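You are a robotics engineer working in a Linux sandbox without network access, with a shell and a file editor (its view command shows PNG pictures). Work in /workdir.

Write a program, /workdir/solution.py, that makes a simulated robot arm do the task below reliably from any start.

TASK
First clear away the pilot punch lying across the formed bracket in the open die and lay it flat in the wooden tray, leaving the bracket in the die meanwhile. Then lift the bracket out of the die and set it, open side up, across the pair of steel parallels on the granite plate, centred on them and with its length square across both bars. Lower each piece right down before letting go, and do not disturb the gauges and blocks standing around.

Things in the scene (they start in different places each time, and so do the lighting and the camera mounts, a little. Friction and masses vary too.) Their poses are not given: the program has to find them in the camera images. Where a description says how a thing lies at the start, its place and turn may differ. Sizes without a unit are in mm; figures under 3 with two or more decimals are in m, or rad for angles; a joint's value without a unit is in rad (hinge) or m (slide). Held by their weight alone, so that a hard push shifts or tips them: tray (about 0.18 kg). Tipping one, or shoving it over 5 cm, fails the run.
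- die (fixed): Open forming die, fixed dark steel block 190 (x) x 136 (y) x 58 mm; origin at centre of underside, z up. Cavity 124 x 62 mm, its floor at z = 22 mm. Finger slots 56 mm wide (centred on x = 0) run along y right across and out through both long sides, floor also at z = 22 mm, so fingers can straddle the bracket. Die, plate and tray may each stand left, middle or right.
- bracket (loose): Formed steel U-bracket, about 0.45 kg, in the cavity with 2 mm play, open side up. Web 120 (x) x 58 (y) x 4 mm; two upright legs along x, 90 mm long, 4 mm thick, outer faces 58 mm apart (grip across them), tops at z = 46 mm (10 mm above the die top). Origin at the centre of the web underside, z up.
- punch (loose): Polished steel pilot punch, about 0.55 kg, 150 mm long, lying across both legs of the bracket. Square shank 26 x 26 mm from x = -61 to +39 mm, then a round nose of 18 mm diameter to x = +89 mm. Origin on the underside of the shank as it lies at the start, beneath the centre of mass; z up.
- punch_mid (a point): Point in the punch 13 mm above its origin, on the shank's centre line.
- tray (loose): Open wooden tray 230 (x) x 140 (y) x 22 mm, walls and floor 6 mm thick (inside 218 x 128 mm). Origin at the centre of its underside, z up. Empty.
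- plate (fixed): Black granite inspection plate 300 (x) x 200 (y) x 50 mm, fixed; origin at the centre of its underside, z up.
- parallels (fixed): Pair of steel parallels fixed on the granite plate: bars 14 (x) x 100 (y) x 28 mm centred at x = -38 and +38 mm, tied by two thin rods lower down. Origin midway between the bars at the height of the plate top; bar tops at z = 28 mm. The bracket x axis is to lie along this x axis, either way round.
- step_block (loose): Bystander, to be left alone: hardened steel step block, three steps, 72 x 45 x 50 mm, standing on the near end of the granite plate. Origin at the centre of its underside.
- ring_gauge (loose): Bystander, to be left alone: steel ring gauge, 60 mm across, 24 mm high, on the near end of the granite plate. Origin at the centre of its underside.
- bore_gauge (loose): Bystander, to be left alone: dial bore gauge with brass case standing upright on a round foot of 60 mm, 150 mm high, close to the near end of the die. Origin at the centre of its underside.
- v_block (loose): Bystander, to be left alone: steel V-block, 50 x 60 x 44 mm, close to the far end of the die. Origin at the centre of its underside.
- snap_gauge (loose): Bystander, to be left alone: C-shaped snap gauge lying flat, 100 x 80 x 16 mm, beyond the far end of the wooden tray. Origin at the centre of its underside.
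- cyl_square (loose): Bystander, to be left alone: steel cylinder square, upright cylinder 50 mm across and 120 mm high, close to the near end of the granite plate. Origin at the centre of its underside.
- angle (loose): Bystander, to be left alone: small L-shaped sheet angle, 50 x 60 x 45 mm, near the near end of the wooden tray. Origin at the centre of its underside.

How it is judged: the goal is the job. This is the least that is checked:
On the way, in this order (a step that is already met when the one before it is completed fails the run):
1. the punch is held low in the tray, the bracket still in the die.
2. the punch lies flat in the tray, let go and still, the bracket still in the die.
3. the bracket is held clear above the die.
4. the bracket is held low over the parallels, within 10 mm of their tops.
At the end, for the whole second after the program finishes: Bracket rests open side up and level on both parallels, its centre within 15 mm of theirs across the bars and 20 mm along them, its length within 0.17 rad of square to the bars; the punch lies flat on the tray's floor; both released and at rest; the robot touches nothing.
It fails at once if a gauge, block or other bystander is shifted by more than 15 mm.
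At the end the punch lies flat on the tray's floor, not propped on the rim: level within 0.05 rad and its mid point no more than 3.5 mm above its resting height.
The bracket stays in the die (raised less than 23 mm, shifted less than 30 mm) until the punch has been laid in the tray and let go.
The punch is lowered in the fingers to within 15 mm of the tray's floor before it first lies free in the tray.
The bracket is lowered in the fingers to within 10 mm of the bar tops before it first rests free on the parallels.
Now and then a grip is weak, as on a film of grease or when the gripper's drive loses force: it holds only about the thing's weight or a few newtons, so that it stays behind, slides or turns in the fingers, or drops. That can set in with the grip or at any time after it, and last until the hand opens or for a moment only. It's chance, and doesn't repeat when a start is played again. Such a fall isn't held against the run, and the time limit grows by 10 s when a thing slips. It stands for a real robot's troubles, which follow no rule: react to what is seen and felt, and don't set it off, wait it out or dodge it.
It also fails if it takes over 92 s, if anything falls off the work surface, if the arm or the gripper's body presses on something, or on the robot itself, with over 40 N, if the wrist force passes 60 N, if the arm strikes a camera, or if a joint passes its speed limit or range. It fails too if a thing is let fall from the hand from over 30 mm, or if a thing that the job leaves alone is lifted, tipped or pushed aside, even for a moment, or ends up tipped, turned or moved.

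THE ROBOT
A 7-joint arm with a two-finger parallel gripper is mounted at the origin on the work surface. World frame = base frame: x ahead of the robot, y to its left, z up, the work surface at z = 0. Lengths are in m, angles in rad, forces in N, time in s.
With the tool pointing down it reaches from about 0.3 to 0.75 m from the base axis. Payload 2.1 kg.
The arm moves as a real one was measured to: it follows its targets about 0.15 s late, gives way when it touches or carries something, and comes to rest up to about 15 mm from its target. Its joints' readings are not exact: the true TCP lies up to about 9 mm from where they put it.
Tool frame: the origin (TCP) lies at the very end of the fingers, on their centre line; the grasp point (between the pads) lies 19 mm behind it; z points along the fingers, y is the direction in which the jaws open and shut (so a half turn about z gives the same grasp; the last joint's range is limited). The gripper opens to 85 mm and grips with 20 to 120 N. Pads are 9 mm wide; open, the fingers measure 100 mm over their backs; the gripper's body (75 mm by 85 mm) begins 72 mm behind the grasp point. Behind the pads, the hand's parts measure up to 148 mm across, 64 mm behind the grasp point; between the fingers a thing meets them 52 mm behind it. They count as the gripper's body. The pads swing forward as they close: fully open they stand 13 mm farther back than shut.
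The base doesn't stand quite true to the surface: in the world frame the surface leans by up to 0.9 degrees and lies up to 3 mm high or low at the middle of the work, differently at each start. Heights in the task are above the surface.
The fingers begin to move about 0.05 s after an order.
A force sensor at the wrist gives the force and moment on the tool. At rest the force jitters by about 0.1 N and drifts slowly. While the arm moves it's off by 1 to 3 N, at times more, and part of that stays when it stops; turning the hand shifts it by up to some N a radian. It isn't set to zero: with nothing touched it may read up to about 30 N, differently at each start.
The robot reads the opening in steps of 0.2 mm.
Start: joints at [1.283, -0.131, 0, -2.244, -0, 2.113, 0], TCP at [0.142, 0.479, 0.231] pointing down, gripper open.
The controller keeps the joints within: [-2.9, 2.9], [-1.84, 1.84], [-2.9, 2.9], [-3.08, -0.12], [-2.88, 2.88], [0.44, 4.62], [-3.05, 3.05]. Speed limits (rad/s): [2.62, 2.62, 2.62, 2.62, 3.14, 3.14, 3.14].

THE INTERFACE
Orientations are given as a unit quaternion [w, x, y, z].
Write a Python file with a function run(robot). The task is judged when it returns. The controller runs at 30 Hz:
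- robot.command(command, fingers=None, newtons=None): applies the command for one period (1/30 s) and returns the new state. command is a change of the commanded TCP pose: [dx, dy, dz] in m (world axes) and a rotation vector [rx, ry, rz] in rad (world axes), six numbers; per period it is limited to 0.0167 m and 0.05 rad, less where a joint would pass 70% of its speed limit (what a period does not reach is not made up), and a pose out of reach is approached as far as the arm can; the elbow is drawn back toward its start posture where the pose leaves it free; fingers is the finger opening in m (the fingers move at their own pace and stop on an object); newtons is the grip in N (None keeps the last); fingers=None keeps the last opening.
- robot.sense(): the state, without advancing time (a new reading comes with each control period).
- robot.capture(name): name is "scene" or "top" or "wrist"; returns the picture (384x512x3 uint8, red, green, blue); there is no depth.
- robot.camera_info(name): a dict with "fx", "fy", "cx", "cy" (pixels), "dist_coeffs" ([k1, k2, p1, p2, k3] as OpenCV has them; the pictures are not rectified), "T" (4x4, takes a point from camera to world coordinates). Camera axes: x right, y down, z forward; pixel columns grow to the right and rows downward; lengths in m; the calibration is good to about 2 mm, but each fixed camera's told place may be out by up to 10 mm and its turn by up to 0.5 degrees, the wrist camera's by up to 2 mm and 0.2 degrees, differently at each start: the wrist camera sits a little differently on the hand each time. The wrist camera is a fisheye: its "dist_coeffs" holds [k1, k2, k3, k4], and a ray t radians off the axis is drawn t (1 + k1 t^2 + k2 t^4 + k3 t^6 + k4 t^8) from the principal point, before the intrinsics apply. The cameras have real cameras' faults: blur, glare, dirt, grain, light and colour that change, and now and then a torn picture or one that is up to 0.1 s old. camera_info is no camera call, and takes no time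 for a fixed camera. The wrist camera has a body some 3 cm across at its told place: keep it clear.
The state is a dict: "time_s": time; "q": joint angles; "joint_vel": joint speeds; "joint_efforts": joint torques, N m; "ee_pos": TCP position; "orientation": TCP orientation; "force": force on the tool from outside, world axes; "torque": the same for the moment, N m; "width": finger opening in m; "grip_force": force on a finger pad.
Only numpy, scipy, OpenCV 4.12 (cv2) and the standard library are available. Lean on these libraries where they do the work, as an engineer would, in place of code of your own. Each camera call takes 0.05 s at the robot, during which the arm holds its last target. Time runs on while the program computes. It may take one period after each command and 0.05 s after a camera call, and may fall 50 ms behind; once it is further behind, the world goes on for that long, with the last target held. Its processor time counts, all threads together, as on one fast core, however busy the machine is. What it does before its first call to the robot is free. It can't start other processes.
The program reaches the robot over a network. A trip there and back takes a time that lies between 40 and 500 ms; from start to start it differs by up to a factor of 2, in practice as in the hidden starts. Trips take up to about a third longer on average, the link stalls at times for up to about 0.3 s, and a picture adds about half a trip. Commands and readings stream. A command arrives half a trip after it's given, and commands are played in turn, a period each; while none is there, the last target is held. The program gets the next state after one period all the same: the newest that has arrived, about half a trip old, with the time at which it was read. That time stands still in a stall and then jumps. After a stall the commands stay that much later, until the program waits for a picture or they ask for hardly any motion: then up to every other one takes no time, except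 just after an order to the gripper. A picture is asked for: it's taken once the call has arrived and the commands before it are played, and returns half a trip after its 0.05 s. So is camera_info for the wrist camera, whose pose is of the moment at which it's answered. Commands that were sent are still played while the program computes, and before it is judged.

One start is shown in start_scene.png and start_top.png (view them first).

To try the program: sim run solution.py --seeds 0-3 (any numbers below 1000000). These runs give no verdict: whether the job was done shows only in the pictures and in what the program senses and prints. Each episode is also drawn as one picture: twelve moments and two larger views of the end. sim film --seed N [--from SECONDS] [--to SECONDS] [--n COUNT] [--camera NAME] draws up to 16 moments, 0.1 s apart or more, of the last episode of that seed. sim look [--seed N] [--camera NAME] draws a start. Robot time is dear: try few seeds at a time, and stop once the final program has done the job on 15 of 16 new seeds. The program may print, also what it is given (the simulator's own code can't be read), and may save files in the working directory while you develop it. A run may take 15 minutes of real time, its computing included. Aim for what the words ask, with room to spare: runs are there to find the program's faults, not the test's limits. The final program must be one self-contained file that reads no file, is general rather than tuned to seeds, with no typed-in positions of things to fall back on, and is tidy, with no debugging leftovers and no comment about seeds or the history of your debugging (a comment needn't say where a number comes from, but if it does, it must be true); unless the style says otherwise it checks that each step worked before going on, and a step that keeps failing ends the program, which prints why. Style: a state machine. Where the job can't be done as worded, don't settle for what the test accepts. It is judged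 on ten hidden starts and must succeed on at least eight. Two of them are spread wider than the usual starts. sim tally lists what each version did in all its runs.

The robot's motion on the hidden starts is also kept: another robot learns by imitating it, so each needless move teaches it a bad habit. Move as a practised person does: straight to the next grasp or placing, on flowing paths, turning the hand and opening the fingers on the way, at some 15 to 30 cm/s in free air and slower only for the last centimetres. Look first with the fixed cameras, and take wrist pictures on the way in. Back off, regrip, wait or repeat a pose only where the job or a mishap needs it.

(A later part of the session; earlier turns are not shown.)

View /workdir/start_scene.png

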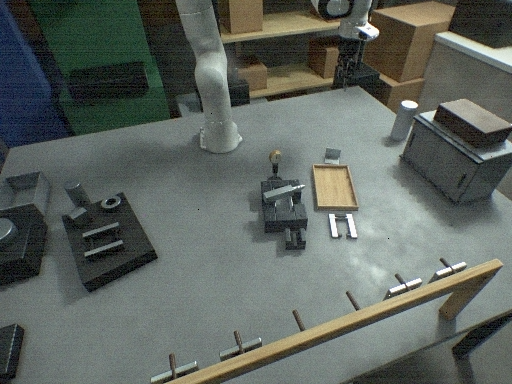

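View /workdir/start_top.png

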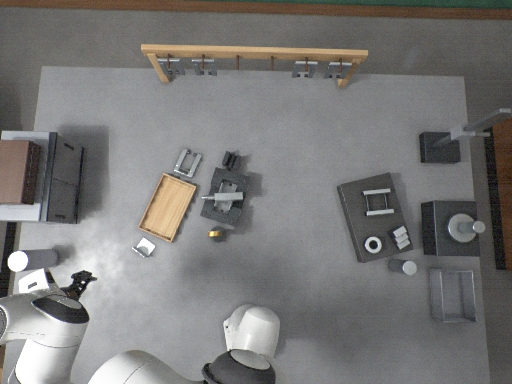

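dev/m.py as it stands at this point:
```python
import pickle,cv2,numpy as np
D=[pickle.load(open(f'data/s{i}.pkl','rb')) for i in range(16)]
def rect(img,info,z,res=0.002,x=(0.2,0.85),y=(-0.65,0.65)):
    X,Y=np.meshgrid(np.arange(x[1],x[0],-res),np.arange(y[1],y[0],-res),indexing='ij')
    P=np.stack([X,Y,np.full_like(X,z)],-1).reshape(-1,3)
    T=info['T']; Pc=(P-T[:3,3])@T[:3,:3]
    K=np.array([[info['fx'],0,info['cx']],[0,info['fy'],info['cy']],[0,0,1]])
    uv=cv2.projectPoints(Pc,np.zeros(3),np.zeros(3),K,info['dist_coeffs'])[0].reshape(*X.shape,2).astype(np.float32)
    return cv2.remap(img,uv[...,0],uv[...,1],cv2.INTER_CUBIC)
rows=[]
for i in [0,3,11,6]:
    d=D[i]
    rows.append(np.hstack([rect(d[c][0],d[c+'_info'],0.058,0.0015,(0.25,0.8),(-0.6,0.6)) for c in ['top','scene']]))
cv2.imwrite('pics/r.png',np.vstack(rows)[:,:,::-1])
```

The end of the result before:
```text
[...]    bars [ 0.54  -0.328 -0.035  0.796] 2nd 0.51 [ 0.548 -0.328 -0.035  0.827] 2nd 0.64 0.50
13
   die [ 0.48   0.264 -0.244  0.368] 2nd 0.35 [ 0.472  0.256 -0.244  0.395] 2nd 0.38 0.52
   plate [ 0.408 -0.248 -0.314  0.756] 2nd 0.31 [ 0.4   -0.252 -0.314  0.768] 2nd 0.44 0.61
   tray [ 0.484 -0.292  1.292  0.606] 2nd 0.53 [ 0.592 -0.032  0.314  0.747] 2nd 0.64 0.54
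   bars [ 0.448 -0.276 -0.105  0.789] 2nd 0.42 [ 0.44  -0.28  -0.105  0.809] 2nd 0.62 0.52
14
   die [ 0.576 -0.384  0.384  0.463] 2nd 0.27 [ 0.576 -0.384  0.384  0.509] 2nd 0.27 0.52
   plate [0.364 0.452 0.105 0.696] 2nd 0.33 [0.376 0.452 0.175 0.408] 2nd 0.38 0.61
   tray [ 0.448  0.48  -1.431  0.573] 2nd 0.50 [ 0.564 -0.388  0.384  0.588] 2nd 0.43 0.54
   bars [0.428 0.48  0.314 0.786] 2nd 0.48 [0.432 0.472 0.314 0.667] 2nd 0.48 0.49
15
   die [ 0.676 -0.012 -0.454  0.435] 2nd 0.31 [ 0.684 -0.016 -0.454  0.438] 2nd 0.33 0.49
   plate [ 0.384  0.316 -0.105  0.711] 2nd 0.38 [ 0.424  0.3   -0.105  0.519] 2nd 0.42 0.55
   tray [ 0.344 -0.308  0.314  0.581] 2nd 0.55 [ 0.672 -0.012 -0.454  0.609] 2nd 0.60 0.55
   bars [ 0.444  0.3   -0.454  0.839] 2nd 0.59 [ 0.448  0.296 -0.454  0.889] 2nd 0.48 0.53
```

```bash
cd /workdir; cat > dev/ex_tail.py <<'E'
import pickle
def coarse(V):
    yaws=np.radians(np.arange(-60,60,4.)); res=.004; C=(.5,0); H=(.28,.58)
    v=V[0]
    def best(p,z,src=None,ex=[],both=False):
        S,o=scores(v,p,(*C,z),H,res,yaws,src)
        if both:
            S2,_=scores(V[1],p,(*C,z),H,res,yaws); S=S+np.array([cv2.dilate(s,np.ones((7,7))) for s in S2])
        X,Y=np.meshgrid(o[0]+res*np.arange(S.shape[2]),o[1]+res*np.arange(S.shape[1]))
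        for e in ex: S[:,np.hypot(X-e[0],Y-e[1])<.16]=-1
        return peaks(S,o,res,yaws,1)[0]
    pl=best(PLATE,.05); bars=best(BARS,.078)
    f=v.img.astype(np.float32); ch=(f[...,0]-f[...,2])/(f.sum(2)+60)*3
    tr=best(TRAY,.022,ch,[pl]); die=best(DIE,.058,None,[pl,tr],True)
    return die,tr,bars
def run(robot):
    d={'log':[],'shots':[]}
    V=[]
    for c in['top','scene']:
        d[c]=[robot.capture(c)]; d[c+'_info']=robot.camera_info(c); V.append(View(d[c][0],d[c+'_info']))
    die,tr,bars=coarse(V); d['coarse']=(die,tr,bars); print(die,tr,bars)
    s=robot.sense(); p=s['ee_pos'].copy(); q=s['orientation']; R=Rot.from_quat([*q[1:],q[0]]).as_matrix()
    cur=np.array([*p,np.arctan2(R[1,0],R[0,0])])
    def step(dl,f=None):
        s=robot.command([*dl[:3],0,0,dl[3]],f); cur[:]+=dl; d['log'].append((cur.copy(),s)); return s
    def go(t,v=.25,f=None):
        dl=np.array(t)-cur; n=int(30*max(np.linalg.norm(dl[:3])/v*1.5,abs(dl[3])/1.0*1.5,.4))
        u=np.linspace(0,1,n+1); u=u*u*(3-2*u)
        for k in np.diff(u): step(dl*k,f)
    def shot(nm,w=12):
        for _ in range(w): step(np.zeros(4))
        s0=robot.sense(); im=robot.capture('wrist'); s1=robot.sense(); inf=robot.camera_info('wrist')
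        d['shots'].append((nm,im,inf,s0,s1,robot.sense()))
    go([die[0],die[1],.24,die[2]+1.4]); shot('die')
    go([die[0],die[1],.18,die[2]+1.4],f=.055); shot('die')
    go([die[0],die[1],.13,die[2]+1.4]); shot('die')
    go([die[0],die[1],.19,die[2]],f=.085); shot('die')
    go([die[0],die[1],.22,die[2]])
    go([tr[0],tr[1],.20,tr[2]]); shot('tray')
    go([bars[0],bars[1],.20,bars[2]]); shot('bars')
    k='%05d'%(int(abs(d['top_info']['T'][0,3])*1e7)%100000); print(k)
    pickle.dump(d,open('/workdir/data/ex%s.pkl'%k,'wb'))
E
(sed '/^if __name__/,$d' dev/v0.py; cat dev/ex_tail.py) > dev/ex.py; sim run dev/ex.py --seeds 0-3
```

```text
seed 0: ran (15.79 s, 0.71 s of it while the program computed)
  peaks (forces smoothed over 0.04 s; joint_speed as a share of its limit): {'wrist_N': 2.37, 'joint_speed': 0.32}
  printed:
    [ 0.544       0.312      -0.48869219  0.50216746] [ 0.6        -0.064      -0.48869219  0.87678057] [ 0.516      -0.388      -0.13962634  0.81972796]
    99919
seed 1: ran (18.04 s, 0.72 s of it while the program computed)
  peaks (forces smoothed over 0.04 s; joint_speed as a share of its limit): {'wrist_N': 2.21, 'joint_speed': 0.32}
  printed:
    [ 0.532      -0.252       0.48869219  0.5812549 ] [0.608      0.12       0.06981317 0.88682735] [0.452      0.376      0.06981317 0.83501077]
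    24499
seed 2: ran (19.67 s, 0.73 s of it while the program computed)
  peaks (forces smoothed over 0.04 s; joint_speed as a share of its limit): {'wrist_N': 2.3, 'joint_speed': 0.32}
  printed:
    [ 0.616      -0.032      -0.41887902  0.87309831] [ 0.364       0.244      -0.34906585  0.84427917] [ 0.432      -0.444      -0.13962634  0.79000401]
    89068
seed 3: ran (20.46 s, 0.72 s of it while the program computed)
  peaks (forces smoothed over 0.04 s; joint_speed as a share of its limit): {'wrist_N': 2.31, 'joint_speed': 0.32}
  printed:
    [ 0.464      -0.436       0.06981317  0.76613933] [0.596      0.036      0.         0.89066023] [ 0.448       0.424      -0.06981317  0.82674658]
    63888
seed 0 drawn, picture: /workdir/pics/film_22_0.png
seed 1 drawn, picture: /workdir/pics/film_22_1.png
seed 2 drawn, picture: /workdir/pics/film_22_2.png
seed 3 drawn, picture: /workdir/pics/film_22_3.png
4 run
```

```bash
cd /workdir; i=0; for k in 99919 24499 89068 63888; do mv data/ex$k.pkl data/e$i.pkl; i=$((i+1)); done
cat > dev/m.py <<'E'
import pickle,cv2,numpy as np
D=[pickle.load(open(f'data/e{i}.pkl','rb')) for i in range(4)]
cv2.imwrite('pics/a.png',np.vstack([np.hstack([d['shots'][k][1] for k in (0,1,3)]) for d in D])[:,:,::-1])
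cv2.imwrite('pics/b.png',np.vstack([np.hstack([d['shots'][k][1] for k in (2,4,5)]) for d in D])[:,:,::-1])
cv2.imwrite('pics/c.png',np.vstack([np.hstack([cv2.resize(D[i]['shots'][1][1][40:300,110:400],None,fx=2.8,fy=2.8,interpolation=cv2.INTER_CUBIC) for i in r]) for r in [(0,1),(2,3)]])[:,:,::-1])
from scipy.spatial.transform import Rotation as Rot
np.set_printoptions(precision=4,suppress=True,linewidth=200)
for d in D[:2]:
  for nm,im,inf,s0,s1,s2 in d['shots']:
    q=s2['orientation'];T=np.eye(4);T[:3,:3]=Rot.from_quat([*q[1:],q[0]]).as_matrix();T[:3,3]=s2['ee_pos']
    X=np.linalg.inv(T)@inf['T']; print(nm,s0['time_s'],s1['time_s'],s2['time_s'],X[:3,3],Rot.from_matrix(X[:3,:3]).as_rotvec(),T[:3,2])
for c,s in D[3]['log'][::4]:
    q=s['orientation'];R=Rot.from_quat([*q[1:],q[0]]).as_matrix()
    print('%.2f'%s['time_s'],c,((s['ee_pos']-c[:3])*1000).round(1),'%.3f'%(np.arctan2(R[1,0],R[0,0])-c[3]),R[:2,2],s['force'].round(1),s['width'])
E
python3 dev/m.py
```

View /workdir/pics/a.png

View /workdir/pics/b.png

View /workdir/pics/c.png

```text
die 3.9167 4.0333 4.0833 [-0.0829  0.0005 -0.171 ] [-0.2312  0.2295 -1.5593] [ 0.0233 -0.0022 -0.9997]
die 4.8833 4.9917 5.0333 [-0.0829  0.0005 -0.171 ] [-0.2311  0.2297 -1.5592] [-0.0059 -0.0197 -0.9998]
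die 5.8333 5.95 6.0 [-0.0829  0.0005 -0.171 ] [-0.2312  0.2296 -1.5592] [-0.0084 -0.0165 -0.9998]
die 8.4583 8.5917 8.6333 [-0.0829  0.0005 -0.1709] [-0.2311  0.2297 -1.5592] [ 0.014  -0.0007 -0.9999]
tray 11.7 11.8583 11.9 [-0.0829  0.0005 -0.171 ] [-0.2312  0.2296 -1.5593] [-0.012  -0.0065 -0.9999]
bars 14.3 14.4333 14.475 [-0.0829  0.0005 -0.1709] [-0.2311  0.2297 -1.5592] [ 0.0076 -0.0215 -0.9997]
die 6.2917 6.4417 6.4917 [-0.0828  0.0005 -0.171 ] [-0.231   0.2296 -1.5592] [ 0.0125 -0.013  -0.9998]
die 7.2833 7.4083 7.4583 [-0.0829  0.0005 -0.171 ] [-0.2311  0.2297 -1.5592] [-0.0229 -0.0054 -0.9997]
die 8.2667 8.3917 8.4333 [-0.0829  0.0005 -0.171 ] [-0.2311  0.2297 -1.5592] [-0.0233 -0.0042 -0.9997]
die 10.9 11.0167 11.0667 [-0.0829  0.0005 -0.171 ] [-0.2311  0.2297 -1.5592] [ 0.0182  0.0055 -0.9998]
tray 14.1417 14.275 14.3167 [-0.0829  0.0006 -0.171 ] [-0.2311  0.2297 -1.5592] [ 0.003   0.0176 -0.9998]
bars 16.4917 16.6833 16.725 [-0.0828  0.0006 -0.171 ] [-0.2311  0.2297 -1.5591] [-0.0249 -0.0011 -0.9997]
0.98 [0.1417 0.4785 0.2305 1.2829] [-0.   0.1 -0. ] -0.000 [-0.0005 -0.0016] [ 1.9 -0.2  0.2] 0.08536200000000001
1.12 [0.1425 0.4763 0.2306 1.2834] [-0.8  2.2 -0. ] -0.000 [-0.0005 -0.0016] [ 2.1  0.  -0. ] 0.08536200000000001
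1.25 [0.1442 0.4715 0.2306 1.2844] [-2.5  7.  -0.1] -0.002 [-0.0005 -0.0018] [1.9 0.2 0.5] 0.08536200000000001
1.38 [0.1468 0.464  0.2307 1.2859] [-4.3 13.2 -1.2] -0.005 [-0.0015 -0.0038] [ 1.6 -0.   0.8] 0.08536200000000001
1.52 [0.1503 0.4541 0.2308 1.2879] [-5.3 19.4 -3.7] -0.014 [-0.004  -0.0087] [ 1.3 -0.2 -0.6] 0.08536200000000001
1.65 [0.1546 0.4418 0.2309 1.2904] [-6.2 24.7 -4.9] -0.021 [-0.0062 -0.0116] [1.1 0.4 0.4] 0.08536200000000001
1.78 [0.1597 0.4274 0.2311 1.2934] [-7.  28.9 -4.6] -0.024 [-0.0083 -0.0114] [ 2.2  0.2 -0.1] 0.08536200000000001
1.92 [0.1656 0.4108 0.2312 1.2968] [-8.3 32.3 -4. ] -0.027 [-0.0112 -0.0103] [ 2.3 -0.6 -0.9] 0.08536200000000001
2.05 [0.1721 0.3924 0.2314 1.3005] [-9.6 35.6 -3.9] -0.029 [-0.0142 -0.0092] [0.7 0.4 0.1] 0.08536200000000001
2.18 [0.1792 0.3721 0.2316 1.3047] [-10.2  38.9  -4.1] -0.031 [-0.0149 -0.0083] [ 1.7  0.1 -0.4] 0.08536200000000001
2.32 [0.1869 0.3502 0.2319 1.3092] [-10.4  42.2  -4.3] -0.032 [-0.0144 -0.0065] [ 3.  -0.3 -0.4] 0.08536200000000001
2.45 [0.1952 0.3267 0.2321 1.314 ] [-10.7  44.8  -4.4] -0.033 [-0.0146 -0.0064] [ 1.3 -0.6  0.8] 0.08536200000000001
2.58 [0.204  0.3018 0.2324 1.319 ] [-11.1  46.8  -4.2] -0.034 [-0.0152 -0.0072] [ 2.4 -0.4 -1.5] 0.08536200000000001
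2.72 [0.2132 0.2757 0.2326 1.3244] [-11.4  48.5  -4. ] -0.035 [-0.0161 -0.0079] [ 2.7  0.5 -0.7] 0.08536200000000001
2.85 [0.2228 0.2484 0.2329 1.33  ] [-11.8  49.9  -3.8] -0.036 [-0.0171 -0.0085] [ 3.1 -0.3  0.1] 0.08536200000000001
2.98 [0.2328 0.2202 0.2332 1.3357] [-12.1  51.2  -3.6] -0.037 [-0.0181 -0.0088] [ 2.   0.2 -0.5] 0.08536200000000001
3.12 [0.243  0.191  0.2335 1.3417] [-12.4  52.2  -3.3] -0.037 [-0.0189 -0.0084] [-0.1  0.8 -0.3] 0.08536200000000001
3.25 [0.2535 0.1612 0.2338 1.3478] [-12.6  52.9  -2.9] -0.038 [-0.0193 -0.0074] [ 2.5 -0.8 -0.8] 0.08536200000000001
3.38 [0.2643 0.1307 0.2341 1.354 ] [-12.8  53.5  -2.5] -0.038 [-0.019  -0.0055] [ 0.9 -1.  -0.2] 0.08536200000000001
3.52 [0.2752 0.0998 0.2345 1.3603] [-13.   53.9  -2.1] -0.039 [-0.0178 -0.003 ] [1.3 0.8 0.6] 0.08536200000000001
3.65 [0.2862 0.0685 0.2348 1.3667] [-13.   54.1  -1.8] -0.039 [-0.0154 -0.    ] [ 2.8 -0.7  0.6] 0.08536200000000001
3.77 [0.2973 0.037  0.2351 1.3731] [-13.8  56.2  -1.5] -0.040 [-0.0121  0.0031] [2.9 0.1 1.1] 0.08536200000000001
3.92 [0.3084 0.0055 0.2354 1.3796] [-14.2  54.4  -2.9] -0.039 [-0.008  0.007] [3.3 1.2 1.4] 0.08536200000000001
4.05 [ 0.3195 -0.0259  0.2358  1.386 ] [-16.4  54.4  -3. ] -0.039 [-0.0041  0.0106] [ 2.  -0.6  0.7] 0.08536200000000001
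4.18 [ 0.3305 -0.0572  0.2361  1.3924] [-19.1  54.5  -0.6] -0.037 [0.0035 0.0172] [ 3.   0.4 -1.4] 0.08536200000000001
4.32 [ 0.3414 -0.0881  0.2364  1.3987] [-22.7  54.3   1.4] -0.037 [0.0043 0.021 ] [ 2.7 -0.5  0.3] 0.08536200000000001
4.45 [ 0.3521 -0.1186  0.2367  1.405 ] [-23.8  54.6   2.3] -0.036 [0.0063 0.0236] [ 0.7 -0.   1.3] 0.08536200000000001
4.58 [ 0.3627 -0.1485  0.237   1.4111] [-23.9  56.4   2.1] -0.035 [0.0088 0.0233] [1.6 0.7 0.9] 0.08536200000000001
4.72 [ 0.3729 -0.1776  0.2373  1.417 ] [-22.4  51.8   1.6] -0.033 [0.0104 0.0143] [ 2.4  1.2 -0.6] 0.08536200000000001
4.84 [ 0.3829 -0.2059  0.2376  1.4228] [-22.8  49.9   1.4] -0.030 [0.0105 0.0014] [ 1.5  0.9 -2.4] 0.08536200000000001
4.98 [ 0.3925 -0.2331  0.2379  1.4284] [-22.1  46.6   1.6] -0.027 [ 0.0103 -0.0025] [ 1.6  0.2 -0.4] 0.08536200000000001
5.12 [ 0.4017 -0.2593  0.2382  1.4337] [-21.8  45.7   1.9] -0.026 [ 0.0105 -0.002 ] [ 3.1 -1.1 -0. ] 0.08536200000000001
5.25 [ 0.4105 -0.2841  0.2384  1.4388] [-21.4  44.6   2.1] -0.026 [ 0.0105 -0.0008] [ 2.6 -2.1  0.7] 0.08536200000000001
5.38 [ 0.4187 -0.3076  0.2387  1.4436] [-21.4  44.8   2.3] -0.026 [ 0.0101 -0.    ] [ 2.9 -0.   0.5] 0.08536200000000001
5.52 [ 0.4265 -0.3295  0.2389  1.4481] [-20.1  41.7   2.6] -0.025 [0.0094 0.0004] [ 1.4 -0.  -0.5] 0.08536200000000001
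5.64 [ 0.4336 -0.3498  0.2391  1.4522] [-19.4  40.8   2.8] -0.025 [ 0.0092 -0.0006] [ 2.1 -0.5  0.7] 0.08536200000000001
5.78 [ 0.4401 -0.3683  0.2393  1.456 ] [-17.6  36.6   2.6] -0.025 [ 0.0116 -0.0046] [ 2.7 -0.7  0.1] 0.08536200000000001
5.91 [ 0.446  -0.3848  0.2395  1.4593] [-15.2  31.3   2.3] -0.025 [ 0.0155 -0.0125] [-0.1  0.3  0.1] 0.08536200000000001
6.05 [ 0.451  -0.3993  0.2396  1.4623] [-11.4  25.2   1.7] -0.023 [ 0.0195 -0.0228] [ 1.3 -0.9  1.1] 0.08536200000000001
6.18 [ 0.4554 -0.4115  0.2397  1.4648] [-9.7 21.2  0.7] -0.022 [ 0.0174 -0.0274] [ 2.5 -1.1  0.3] 0.08536200000000001
6.32 [ 0.4589 -0.4214  0.2398  1.4668] [-8.6 17.3  0.2] -0.021 [ 0.0137 -0.0286] [ 1.2  0.3 -0.3] 0.08536200000000001
6.45 [ 0.4615 -0.4289  0.2399  1.4684] [-7.3 13.4 -0. ] -0.019 [ 0.0104 -0.0287] [ 2.1 -0.5  0.1] 0.08536200000000001
6.58 [ 0.4632 -0.4338  0.24    1.4694] [-5.9  9.3 -0.4] -0.018 [ 0.0074 -0.0282] [1.7 0.3 0.6] 0.08536200000000001
6.72 [ 0.464  -0.4359  0.24    1.4698] [-4.2  5.  -0.7] -0.016 [ 0.0047 -0.0275] [ 1.8  0.2 -0.1] 0.08536200000000001
6.85 [ 0.464  -0.436   0.24    1.4698] [-2.2  1.5 -1. ] -0.016 [ 0.004 -0.025] [ 1.6 -0.  -0.4] 0.08536200000000001
6.98 [ 0.464  -0.436   0.24    1.4698] [-0.5  1.  -1.3] -0.015 [ 0.0064 -0.0199] [ 1.9  0.3 -0.1] 0.08536200000000001
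7.12 [ 0.464  -0.436   0.24    1.4698] [ 1.   1.5 -1.6] -0.014 [ 0.0101 -0.0146] [ 2.1  0.2 -0.1] 0.08536200000000001
7.52 [ 0.464  -0.436   0.2306  1.4698] [3.2 2.  6.8] -0.012 [ 0.0179 -0.005 ] [ 1.8 -0.  -0.3] 0.08536200000000001
7.64 [ 0.464  -0.436   0.2026  1.4698] [ 3.5  2.5 34.2] -0.011 [ 0.0179 -0.0032] [ 1.6 -0.3  0.9] 0.06814200000000001
7.78 [ 0.464  -0.436   0.1812  1.4698] [-0.4  6.9 41.3] -0.012 [0.0022 0.0134] [ 0.6 -1.3  2.3] 0.055104
7.92 [ 0.464  -0.436   0.18    1.4698] [-3.8  8.  12.5] -0.013 [-0.0142  0.0196] [0.7 0.2 0.6] 0.055104
8.04 [ 0.464  -0.436   0.18    1.4698] [-3.3  6.8 -6.6] -0.013 [-0.0205  0.0187] [ 1.8 -0.1 -2. ] 0.055104
8.18 [ 0.464  -0.436   0.18    1.4698] [-0.7  5.5 -6.5] -0.012 [-0.0128  0.0176] [ 1.8 -0.7 -0. ] 0.055104
8.51 [ 0.464  -0.436   0.1722  1.4698] [0.4 4.5 3.6] -0.009 [-0.0063  0.0187] [ 1.9 -0.3 -0.1] 0.055104
8.64 [ 0.464  -0.436   0.1488  1.4698] [ 0.5  5.  26.5] -0.007 [-0.0065  0.0199] [1.7 0.2 0.8] 0.055104
8.78 [ 0.464  -0.436   0.131   1.4698] [-1.   7.3 34.7] -0.007 [-0.0067  0.0235] [1.4 0.7 1.7] 0.055104
8.91 [ 0.464  -0.436   0.13    1.4698] [-3.6  8.6 11.6] -0.008 [-0.0117  0.0241] [ 2.1 -0.7 -1.2] 0.055104
9.04 [ 0.464  -0.436   0.13    1.4698] [-3.   7.8 -5.2] -0.008 [-0.014   0.0224] [ 2.2  1.  -1.7] 0.055104
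9.18 [ 0.464  -0.436   0.13    1.4698] [-1.2  6.4 -5.3] -0.006 [-0.0094  0.0197] [ 2.1 -0.1  0.6] 0.055104
9.51 [ 0.464  -0.436   0.1304  1.4603] [-0.2  4.9 -4.7] 0.008 [-0.0065  0.0193] [1.8 0.1 0.1] 0.055104
9.64 [ 0.464  -0.436   0.1321  1.4203] [-0.   5.  -6.5] 0.049 [-0.0063  0.0196] [1.5 0.4 0.3] 0.072078
9.78 [ 0.464  -0.436   0.135   1.3532] [ 0.3  4.7 -8.8] 0.099 [-0.0053  0.019 ] [1.7 0.2 0.4] 0.08487
9.91 [ 0.464  -0.436   0.1388  1.2636] [  1.    3.8 -10.4] 0.145 [-0.0026  0.0165] [ 2.2 -0.1  0.7] 0.08511600000000001
10.04 [ 0.464  -0.436   0.1435  1.156 ] [  2.1   2.9 -11.6] 0.184 [0.0015 0.0127] [ 1.8  1.1 -0.6] 0.08511600000000001
10.18 [ 0.464  -0.436   0.1486  1.0348] [  3.3   1.9 -12.5] 0.215 [0.0069 0.0083] [ 1.2  0.1 -0.1] 0.08511600000000001
10.31 [ 0.464  -0.436   0.1542  0.9045] [  4.8   0.8 -13.2] 0.238 [0.0133 0.0035] [ 0.8 -1.1  0.3] 0.08511600000000001
10.44 [ 0.464  -0.436   0.16    0.7698] [  6.2  -0.1 -13.8] 0.252 [ 0.0193 -0.0004] [ 0.5 -1.  -1.2] 0.08511600000000001
10.57 [ 0.464  -0.436   0.1658  0.6351] [  6.9  -0.1 -13.9] 0.258 [ 0.022  -0.0007] [ 2.1 -0.2 -0.8] 0.08511600000000001
10.71 [ 0.464  -0.436   0.1714  0.5049] [  7.3   0.2 -13.4] 0.255 [0.0237 0.    ] [ 3.4 -0.1 -0.7] 0.08511600000000001
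10.84 [ 0.464  -0.436   0.1765  0.3837] [  7.4   0.2 -12.7] 0.244 [0.0247 0.0007] [ 2.1  0.3 -1. ] 0.08511600000000001
10.97 [ 0.464  -0.436   0.1812  0.276 ] [  7.2  -0.  -11.9] 0.224 [0.0253 0.0013] [ 2.9 -0.8  0.1] 0.08511600000000001
11.08 [ 0.464  -0.436   0.185   0.1864] [  7.1  -0.2 -11.7] 0.216 [0.0255 0.0016] [ 2.1  0.2 -1.2] 0.08511600000000001
11.24 [ 0.464  -0.436   0.1879  0.1193] [ 7.1 -0.1 -9.5] 0.161 [0.0252 0.0017] [ 1.4 -0.1  0.4] 0.08511600000000001
11.38 [ 0.464  -0.436   0.1896  0.0793] [ 7.  0. -9.] 0.137 [0.0249 0.002 ] [ 2.6 -0.2  0.4] 0.08511600000000001
11.51 [ 0.464  -0.436   0.19    0.0698] [ 7.  -0.2 -7.5] 0.083 [0.0238 0.0014] [ 2.2 -0.4 -0.3] 0.08511600000000001
11.64 [ 0.464  -0.436   0.19    0.0698] [ 6.8 -0.5 -5.5] 0.037 [0.0226 0.0002] [ 2.5 -1.3  0. ] 0.08511600000000001
11.78 [ 0.464  -0.436   0.19    0.0698] [ 6.3 -0.7 -4.8] 0.016 [ 0.0209 -0.0011] [ 2.  -1.1 -0.1] 0.08511600000000001
12.17 [ 0.464  -0.436   0.1906  0.0698] [ 6.1 -0.4 -5.9] 0.007 [ 0.017  -0.0029] [ 2.3 -1.1 -0.2] 0.08511600000000001
12.30 [ 0.464  -0.436   0.2013  0.0698] [  5.9  -0.7 -16.6] 0.007 [ 0.0172 -0.0027] [ 1.9 -0.9 -0.1] 0.08511600000000001
12.43 [ 0.464  -0.436   0.2153  0.0698] [  6.4  -1.  -27.2] 0.007 [ 0.0177 -0.0037] [ 2.  -0.8 -1.4] 0.08511600000000001
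12.57 [ 0.4641 -0.4358  0.22    0.0698] [  7.4  -1.6 -18.7] 0.007 [ 0.02   -0.0051] [ 2.7 -1.5 -0. ] 0.08511600000000001
12.70 [ 0.4652 -0.4316  0.2198  0.0692] [ 6.  -5.3 -3.4] 0.008 [ 0.0229 -0.0053] [ 2.3 -0.   1. ] 0.08511600000000001
12.83 [ 0.4679 -0.4222  0.2194  0.0678] [  2.8 -12.6   0.4] 0.009 [ 0.0216 -0.0023] [ 1.7 -1.8  0.1] 0.08511600000000001
12.97 [ 0.4718 -0.4081  0.2188  0.0657] [  1.6 -20.6  -1.6] 0.011 [0.0176 0.0022] [ 3.  -1.   0.2] 0.08511600000000001
13.10 [ 0.4769 -0.39    0.218   0.063 ] [  1.7 -27.8  -3.8] 0.013 [0.013  0.0084] [ 2.1 -1.7 -0.3] 0.08511600000000001
13.23 [ 0.483  -0.3682  0.2171  0.0598] [  0.2 -34.7  -3.8] 0.014 [0.0094 0.0148] [ 1.1 -2.3 -0.1] 0.08511600000000001
13.36 [ 0.4899 -0.3434  0.2161  0.0561] [ -2.6 -41.4  -2.4] 0.016 [0.0056 0.0209] [ 2.  -2.   1.8] 0.08511600000000001
13.49 [ 0.4976 -0.316   0.2149  0.0521] [ -4.7 -43.5  -1.3] 0.018 [-0.0012  0.0277] [ 4.  -0.3 -0.4] 0.08511600000000001
13.63 [ 0.5058 -0.2867  0.2137  0.0477] [ -6.6 -42.5  -0.9] 0.020 [-0.0106  0.0339] [ 1.8 -1.8 -0.5] 0.08511600000000001
13.77 [ 0.5144 -0.2558  0.2124  0.0432] [ -8.1 -44.1  -0.6] 0.022 [-0.0149  0.0356] [ 1.  -2.9  1.6] 0.08511600000000001
13.90 [ 0.5233 -0.2241  0.211   0.0385] [ -9.1 -45.2  -0.7] 0.023 [-0.0169  0.0355] [ 2.2 -1.8 -0.7] 0.08511600000000001
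14.03 [ 0.5322 -0.192   0.2097  0.0337] [ -9.9 -45.3  -0.7] 0.024 [-0.0181  0.0347] [0.2 0.5 0.9] 0.08511600000000001
14.17 [ 0.5412 -0.1599  0.2083  0.029 ] [-10.6 -44.6  -0.6] 0.024 [-0.0189  0.0334] [ 1.5 -0.9  0.5] 0.08511600000000001
14.30 [ 0.55   -0.1286  0.207   0.0243] [-11.3 -43.4  -0.5] 0.025 [-0.0194  0.0319] [3.  0.4 0.1] 0.08511600000000001
14.43 [ 0.5584 -0.0985  0.2057  0.0199] [-11.7 -41.5  -0.6] 0.024 [-0.0197  0.0303] [2.9 0.8 0.1] 0.08511600000000001
14.57 [ 0.5663 -0.07    0.2045  0.0157] [-12.4 -38.8  -0.1] 0.024 [-0.0193  0.0284] [ 2.7 -2.   0.2] 0.08511600000000001
14.70 [ 0.5737 -0.0439  0.2034  0.0118] [-13.8 -35.5   1.3] 0.023 [-0.0176  0.0259] [ 1.4 -0.7  0.2] 0.08511600000000001
14.83 [ 0.5802 -0.0205  0.2024  0.0084] [-15.8 -31.6   2.7] 0.021 [-0.0147  0.0228] [ 1.1 -2.   0.6] 0.08511600000000001
14.97 [ 0.5858 -0.0005  0.2015  0.0054] [-17.5 -27.1   2.9] 0.020 [-0.0116  0.02  ] [1.3 0.2 0.1] 0.08511600000000001
15.10 [0.5903 0.0157 0.2009 0.003 ] [-17.  -22.1   2.6] 0.018 [-0.01    0.0184] [ 2.1 -0.7  1.8] 0.08511600000000001
15.23 [0.5936 0.0275 0.2004 0.0013] [-14.7 -16.2   1.9] 0.015 [-0.0088  0.0176] [ 0.6 -1.4 -0.2] 0.08511600000000001
15.37 [0.5956 0.0344 0.2001 0.0002] [-11.6  -9.2   1.1] 0.013 [-0.0073  0.0172] [ 3.1 -0.1  0.2] 0.08511600000000001
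15.50 [0.596 0.036 0.2   0.   ] [-8.3 -1.1  0.4] 0.011 [-0.0059  0.017 ] [ 2.9 -0.3  0.2] 0.08511600000000001
15.63 [0.596 0.036 0.2   0.   ] [-6.1  3.9  0. ] 0.009 [-0.0048  0.0171] [ 2.8 -0.5  0.5] 0.08511600000000001
15.76 [0.596 0.036 0.2   0.   ] [-5.3  4.1 -0. ] 0.007 [-0.0044  0.0171] [ 2.5 -1.  -0. ] 0.08511600000000001
16.11 [ 0.5959  0.0362  0.2    -0.    ] [-4.9  2.4 -0. ] 0.005 [-0.004   0.0144] [ 2.  -1.  -0.3] 0.08511600000000001
16.24 [ 0.5941  0.0411  0.2    -0.0009] [-3.  -2.3 -0. ] 0.007 [-0.004  0.014] [ 2.4 -1.   0. ] 0.08511600000000001
16.38 [ 0.59    0.0518  0.2    -0.0028] [  1.  -11.8  -0.1] 0.009 [-0.0041  0.0136] [ 2.  -2.1  0.4] 0.08511600000000001
16.50 [ 0.5839  0.0677  0.2    -0.0057] [  6.5 -20.8  -0.1] 0.013 [-0.0042  0.0135] [ 1.7 -1.9  0. ] 0.08511600000000001
16.64 [ 0.5762  0.088   0.2    -0.0094] [ 12.1 -25.9  -0.8] 0.017 [-0.0062  0.0132] [ 1.5 -1.5  1.1] 0.08511600000000001
16.77 [ 0.567   0.112   0.2    -0.0137] [ 16.5 -30.8  -3.3] 0.020 [-0.0121  0.0122] [ 3.1 -1.6 -0.7] 0.08511600000000001
16.91 [ 0.5567  0.1389  0.2    -0.0185] [ 19.1 -34.9  -4.9] 0.023 [-0.0177  0.0109] [ 1.7  0.4 -0.3] 0.08511600000000001
17.04 [ 0.5456  0.1681  0.2    -0.0238] [ 19.9 -37.7  -4.3] 0.025 [-0.0205  0.0095] [ 2.5 -0.5  1.3] 0.08511600000000001
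17.17 [ 0.534   0.1987  0.2    -0.0293] [ 20.1 -41.5  -3.3] 0.027 [-0.0222  0.0079] [ 3.   0.  -2.1] 0.08511600000000001
17.31 [ 0.522   0.23    0.2    -0.0349] [ 18.1 -41.   -2.8] 0.028 [-0.0244  0.0065] [ 2.7 -1.9 -1.7] 0.08511600000000001
17.44 [ 0.51    0.2613  0.2    -0.0405] [ 16.8 -41.3  -2.8] 0.028 [-0.026   0.0062] [ 1.3 -1.1 -1.1] 0.08511600000000001
17.57 [ 0.4984  0.2919  0.2    -0.0461] [ 14.5 -40.9  -2.5] 0.027 [-0.0268  0.0065] [1.3 0.  0.3] 0.08511600000000001
17.71 [ 0.4873  0.3211  0.2    -0.0513] [ 10.4 -40.4  -2.2] 0.026 [-0.0267  0.0072] [4.5 0.1 1.1] 0.08511600000000001
17.84 [ 0.477   0.348   0.2    -0.0561] [  6.4 -39.5  -0.2] 0.024 [-0.0229  0.0082] [ 0.   0.8 -0.2] 0.08511600000000001
17.98 [ 0.4678  0.372   0.2    -0.0605] [  3.8 -37.2   2.1] 0.022 [-0.0164  0.0094] [ 2.5 -0.6  0.2] 0.08511600000000001
18.11 [ 0.4601  0.3923  0.2    -0.0641] [  2.3 -32.7   2.1] 0.021 [-0.0125  0.0109] [ 1.  -1.6 -1.1] 0.08511600000000001
18.24 [ 0.454   0.4082  0.2    -0.067 ] [  1.2 -26.3   0.9] 0.018 [-0.0098  0.0132] [ 3.9 -0.3 -0.4] 0.08511600000000001
18.38 [ 0.4499  0.4189  0.2    -0.0689] [ -0.3 -18.1   0.1] 0.016 [-0.007   0.0165] [ 1.1 -0.   0.4] 0.08511600000000001
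18.51 [ 0.4481  0.4238  0.2    -0.0698] [-2.5 -8.3 -0.2] 0.014 [-0.0044  0.0201] [ 3.3 -0.6  1. ] 0.08511600000000001
18.64 [ 0.448   0.424   0.2    -0.0698] [-4.3  0.3 -0.4] 0.011 [-0.0027  0.0226] [ 1.8 -0.3  0.2] 0.08511600000000001
18.77 [ 0.448   0.424   0.2    -0.0698] [-3.5  2.2 -0.7] 0.009 [-0.0012  0.0224] [ 1.7 -0.5  0.1] 0.08511600000000001
18.91 [ 0.448   0.424   0.2    -0.0698] [-1.5  0.9 -0.8] 0.005 [0.001  0.0205] [ 2.7 -0.9  0.1] 0.08511600000000001
```

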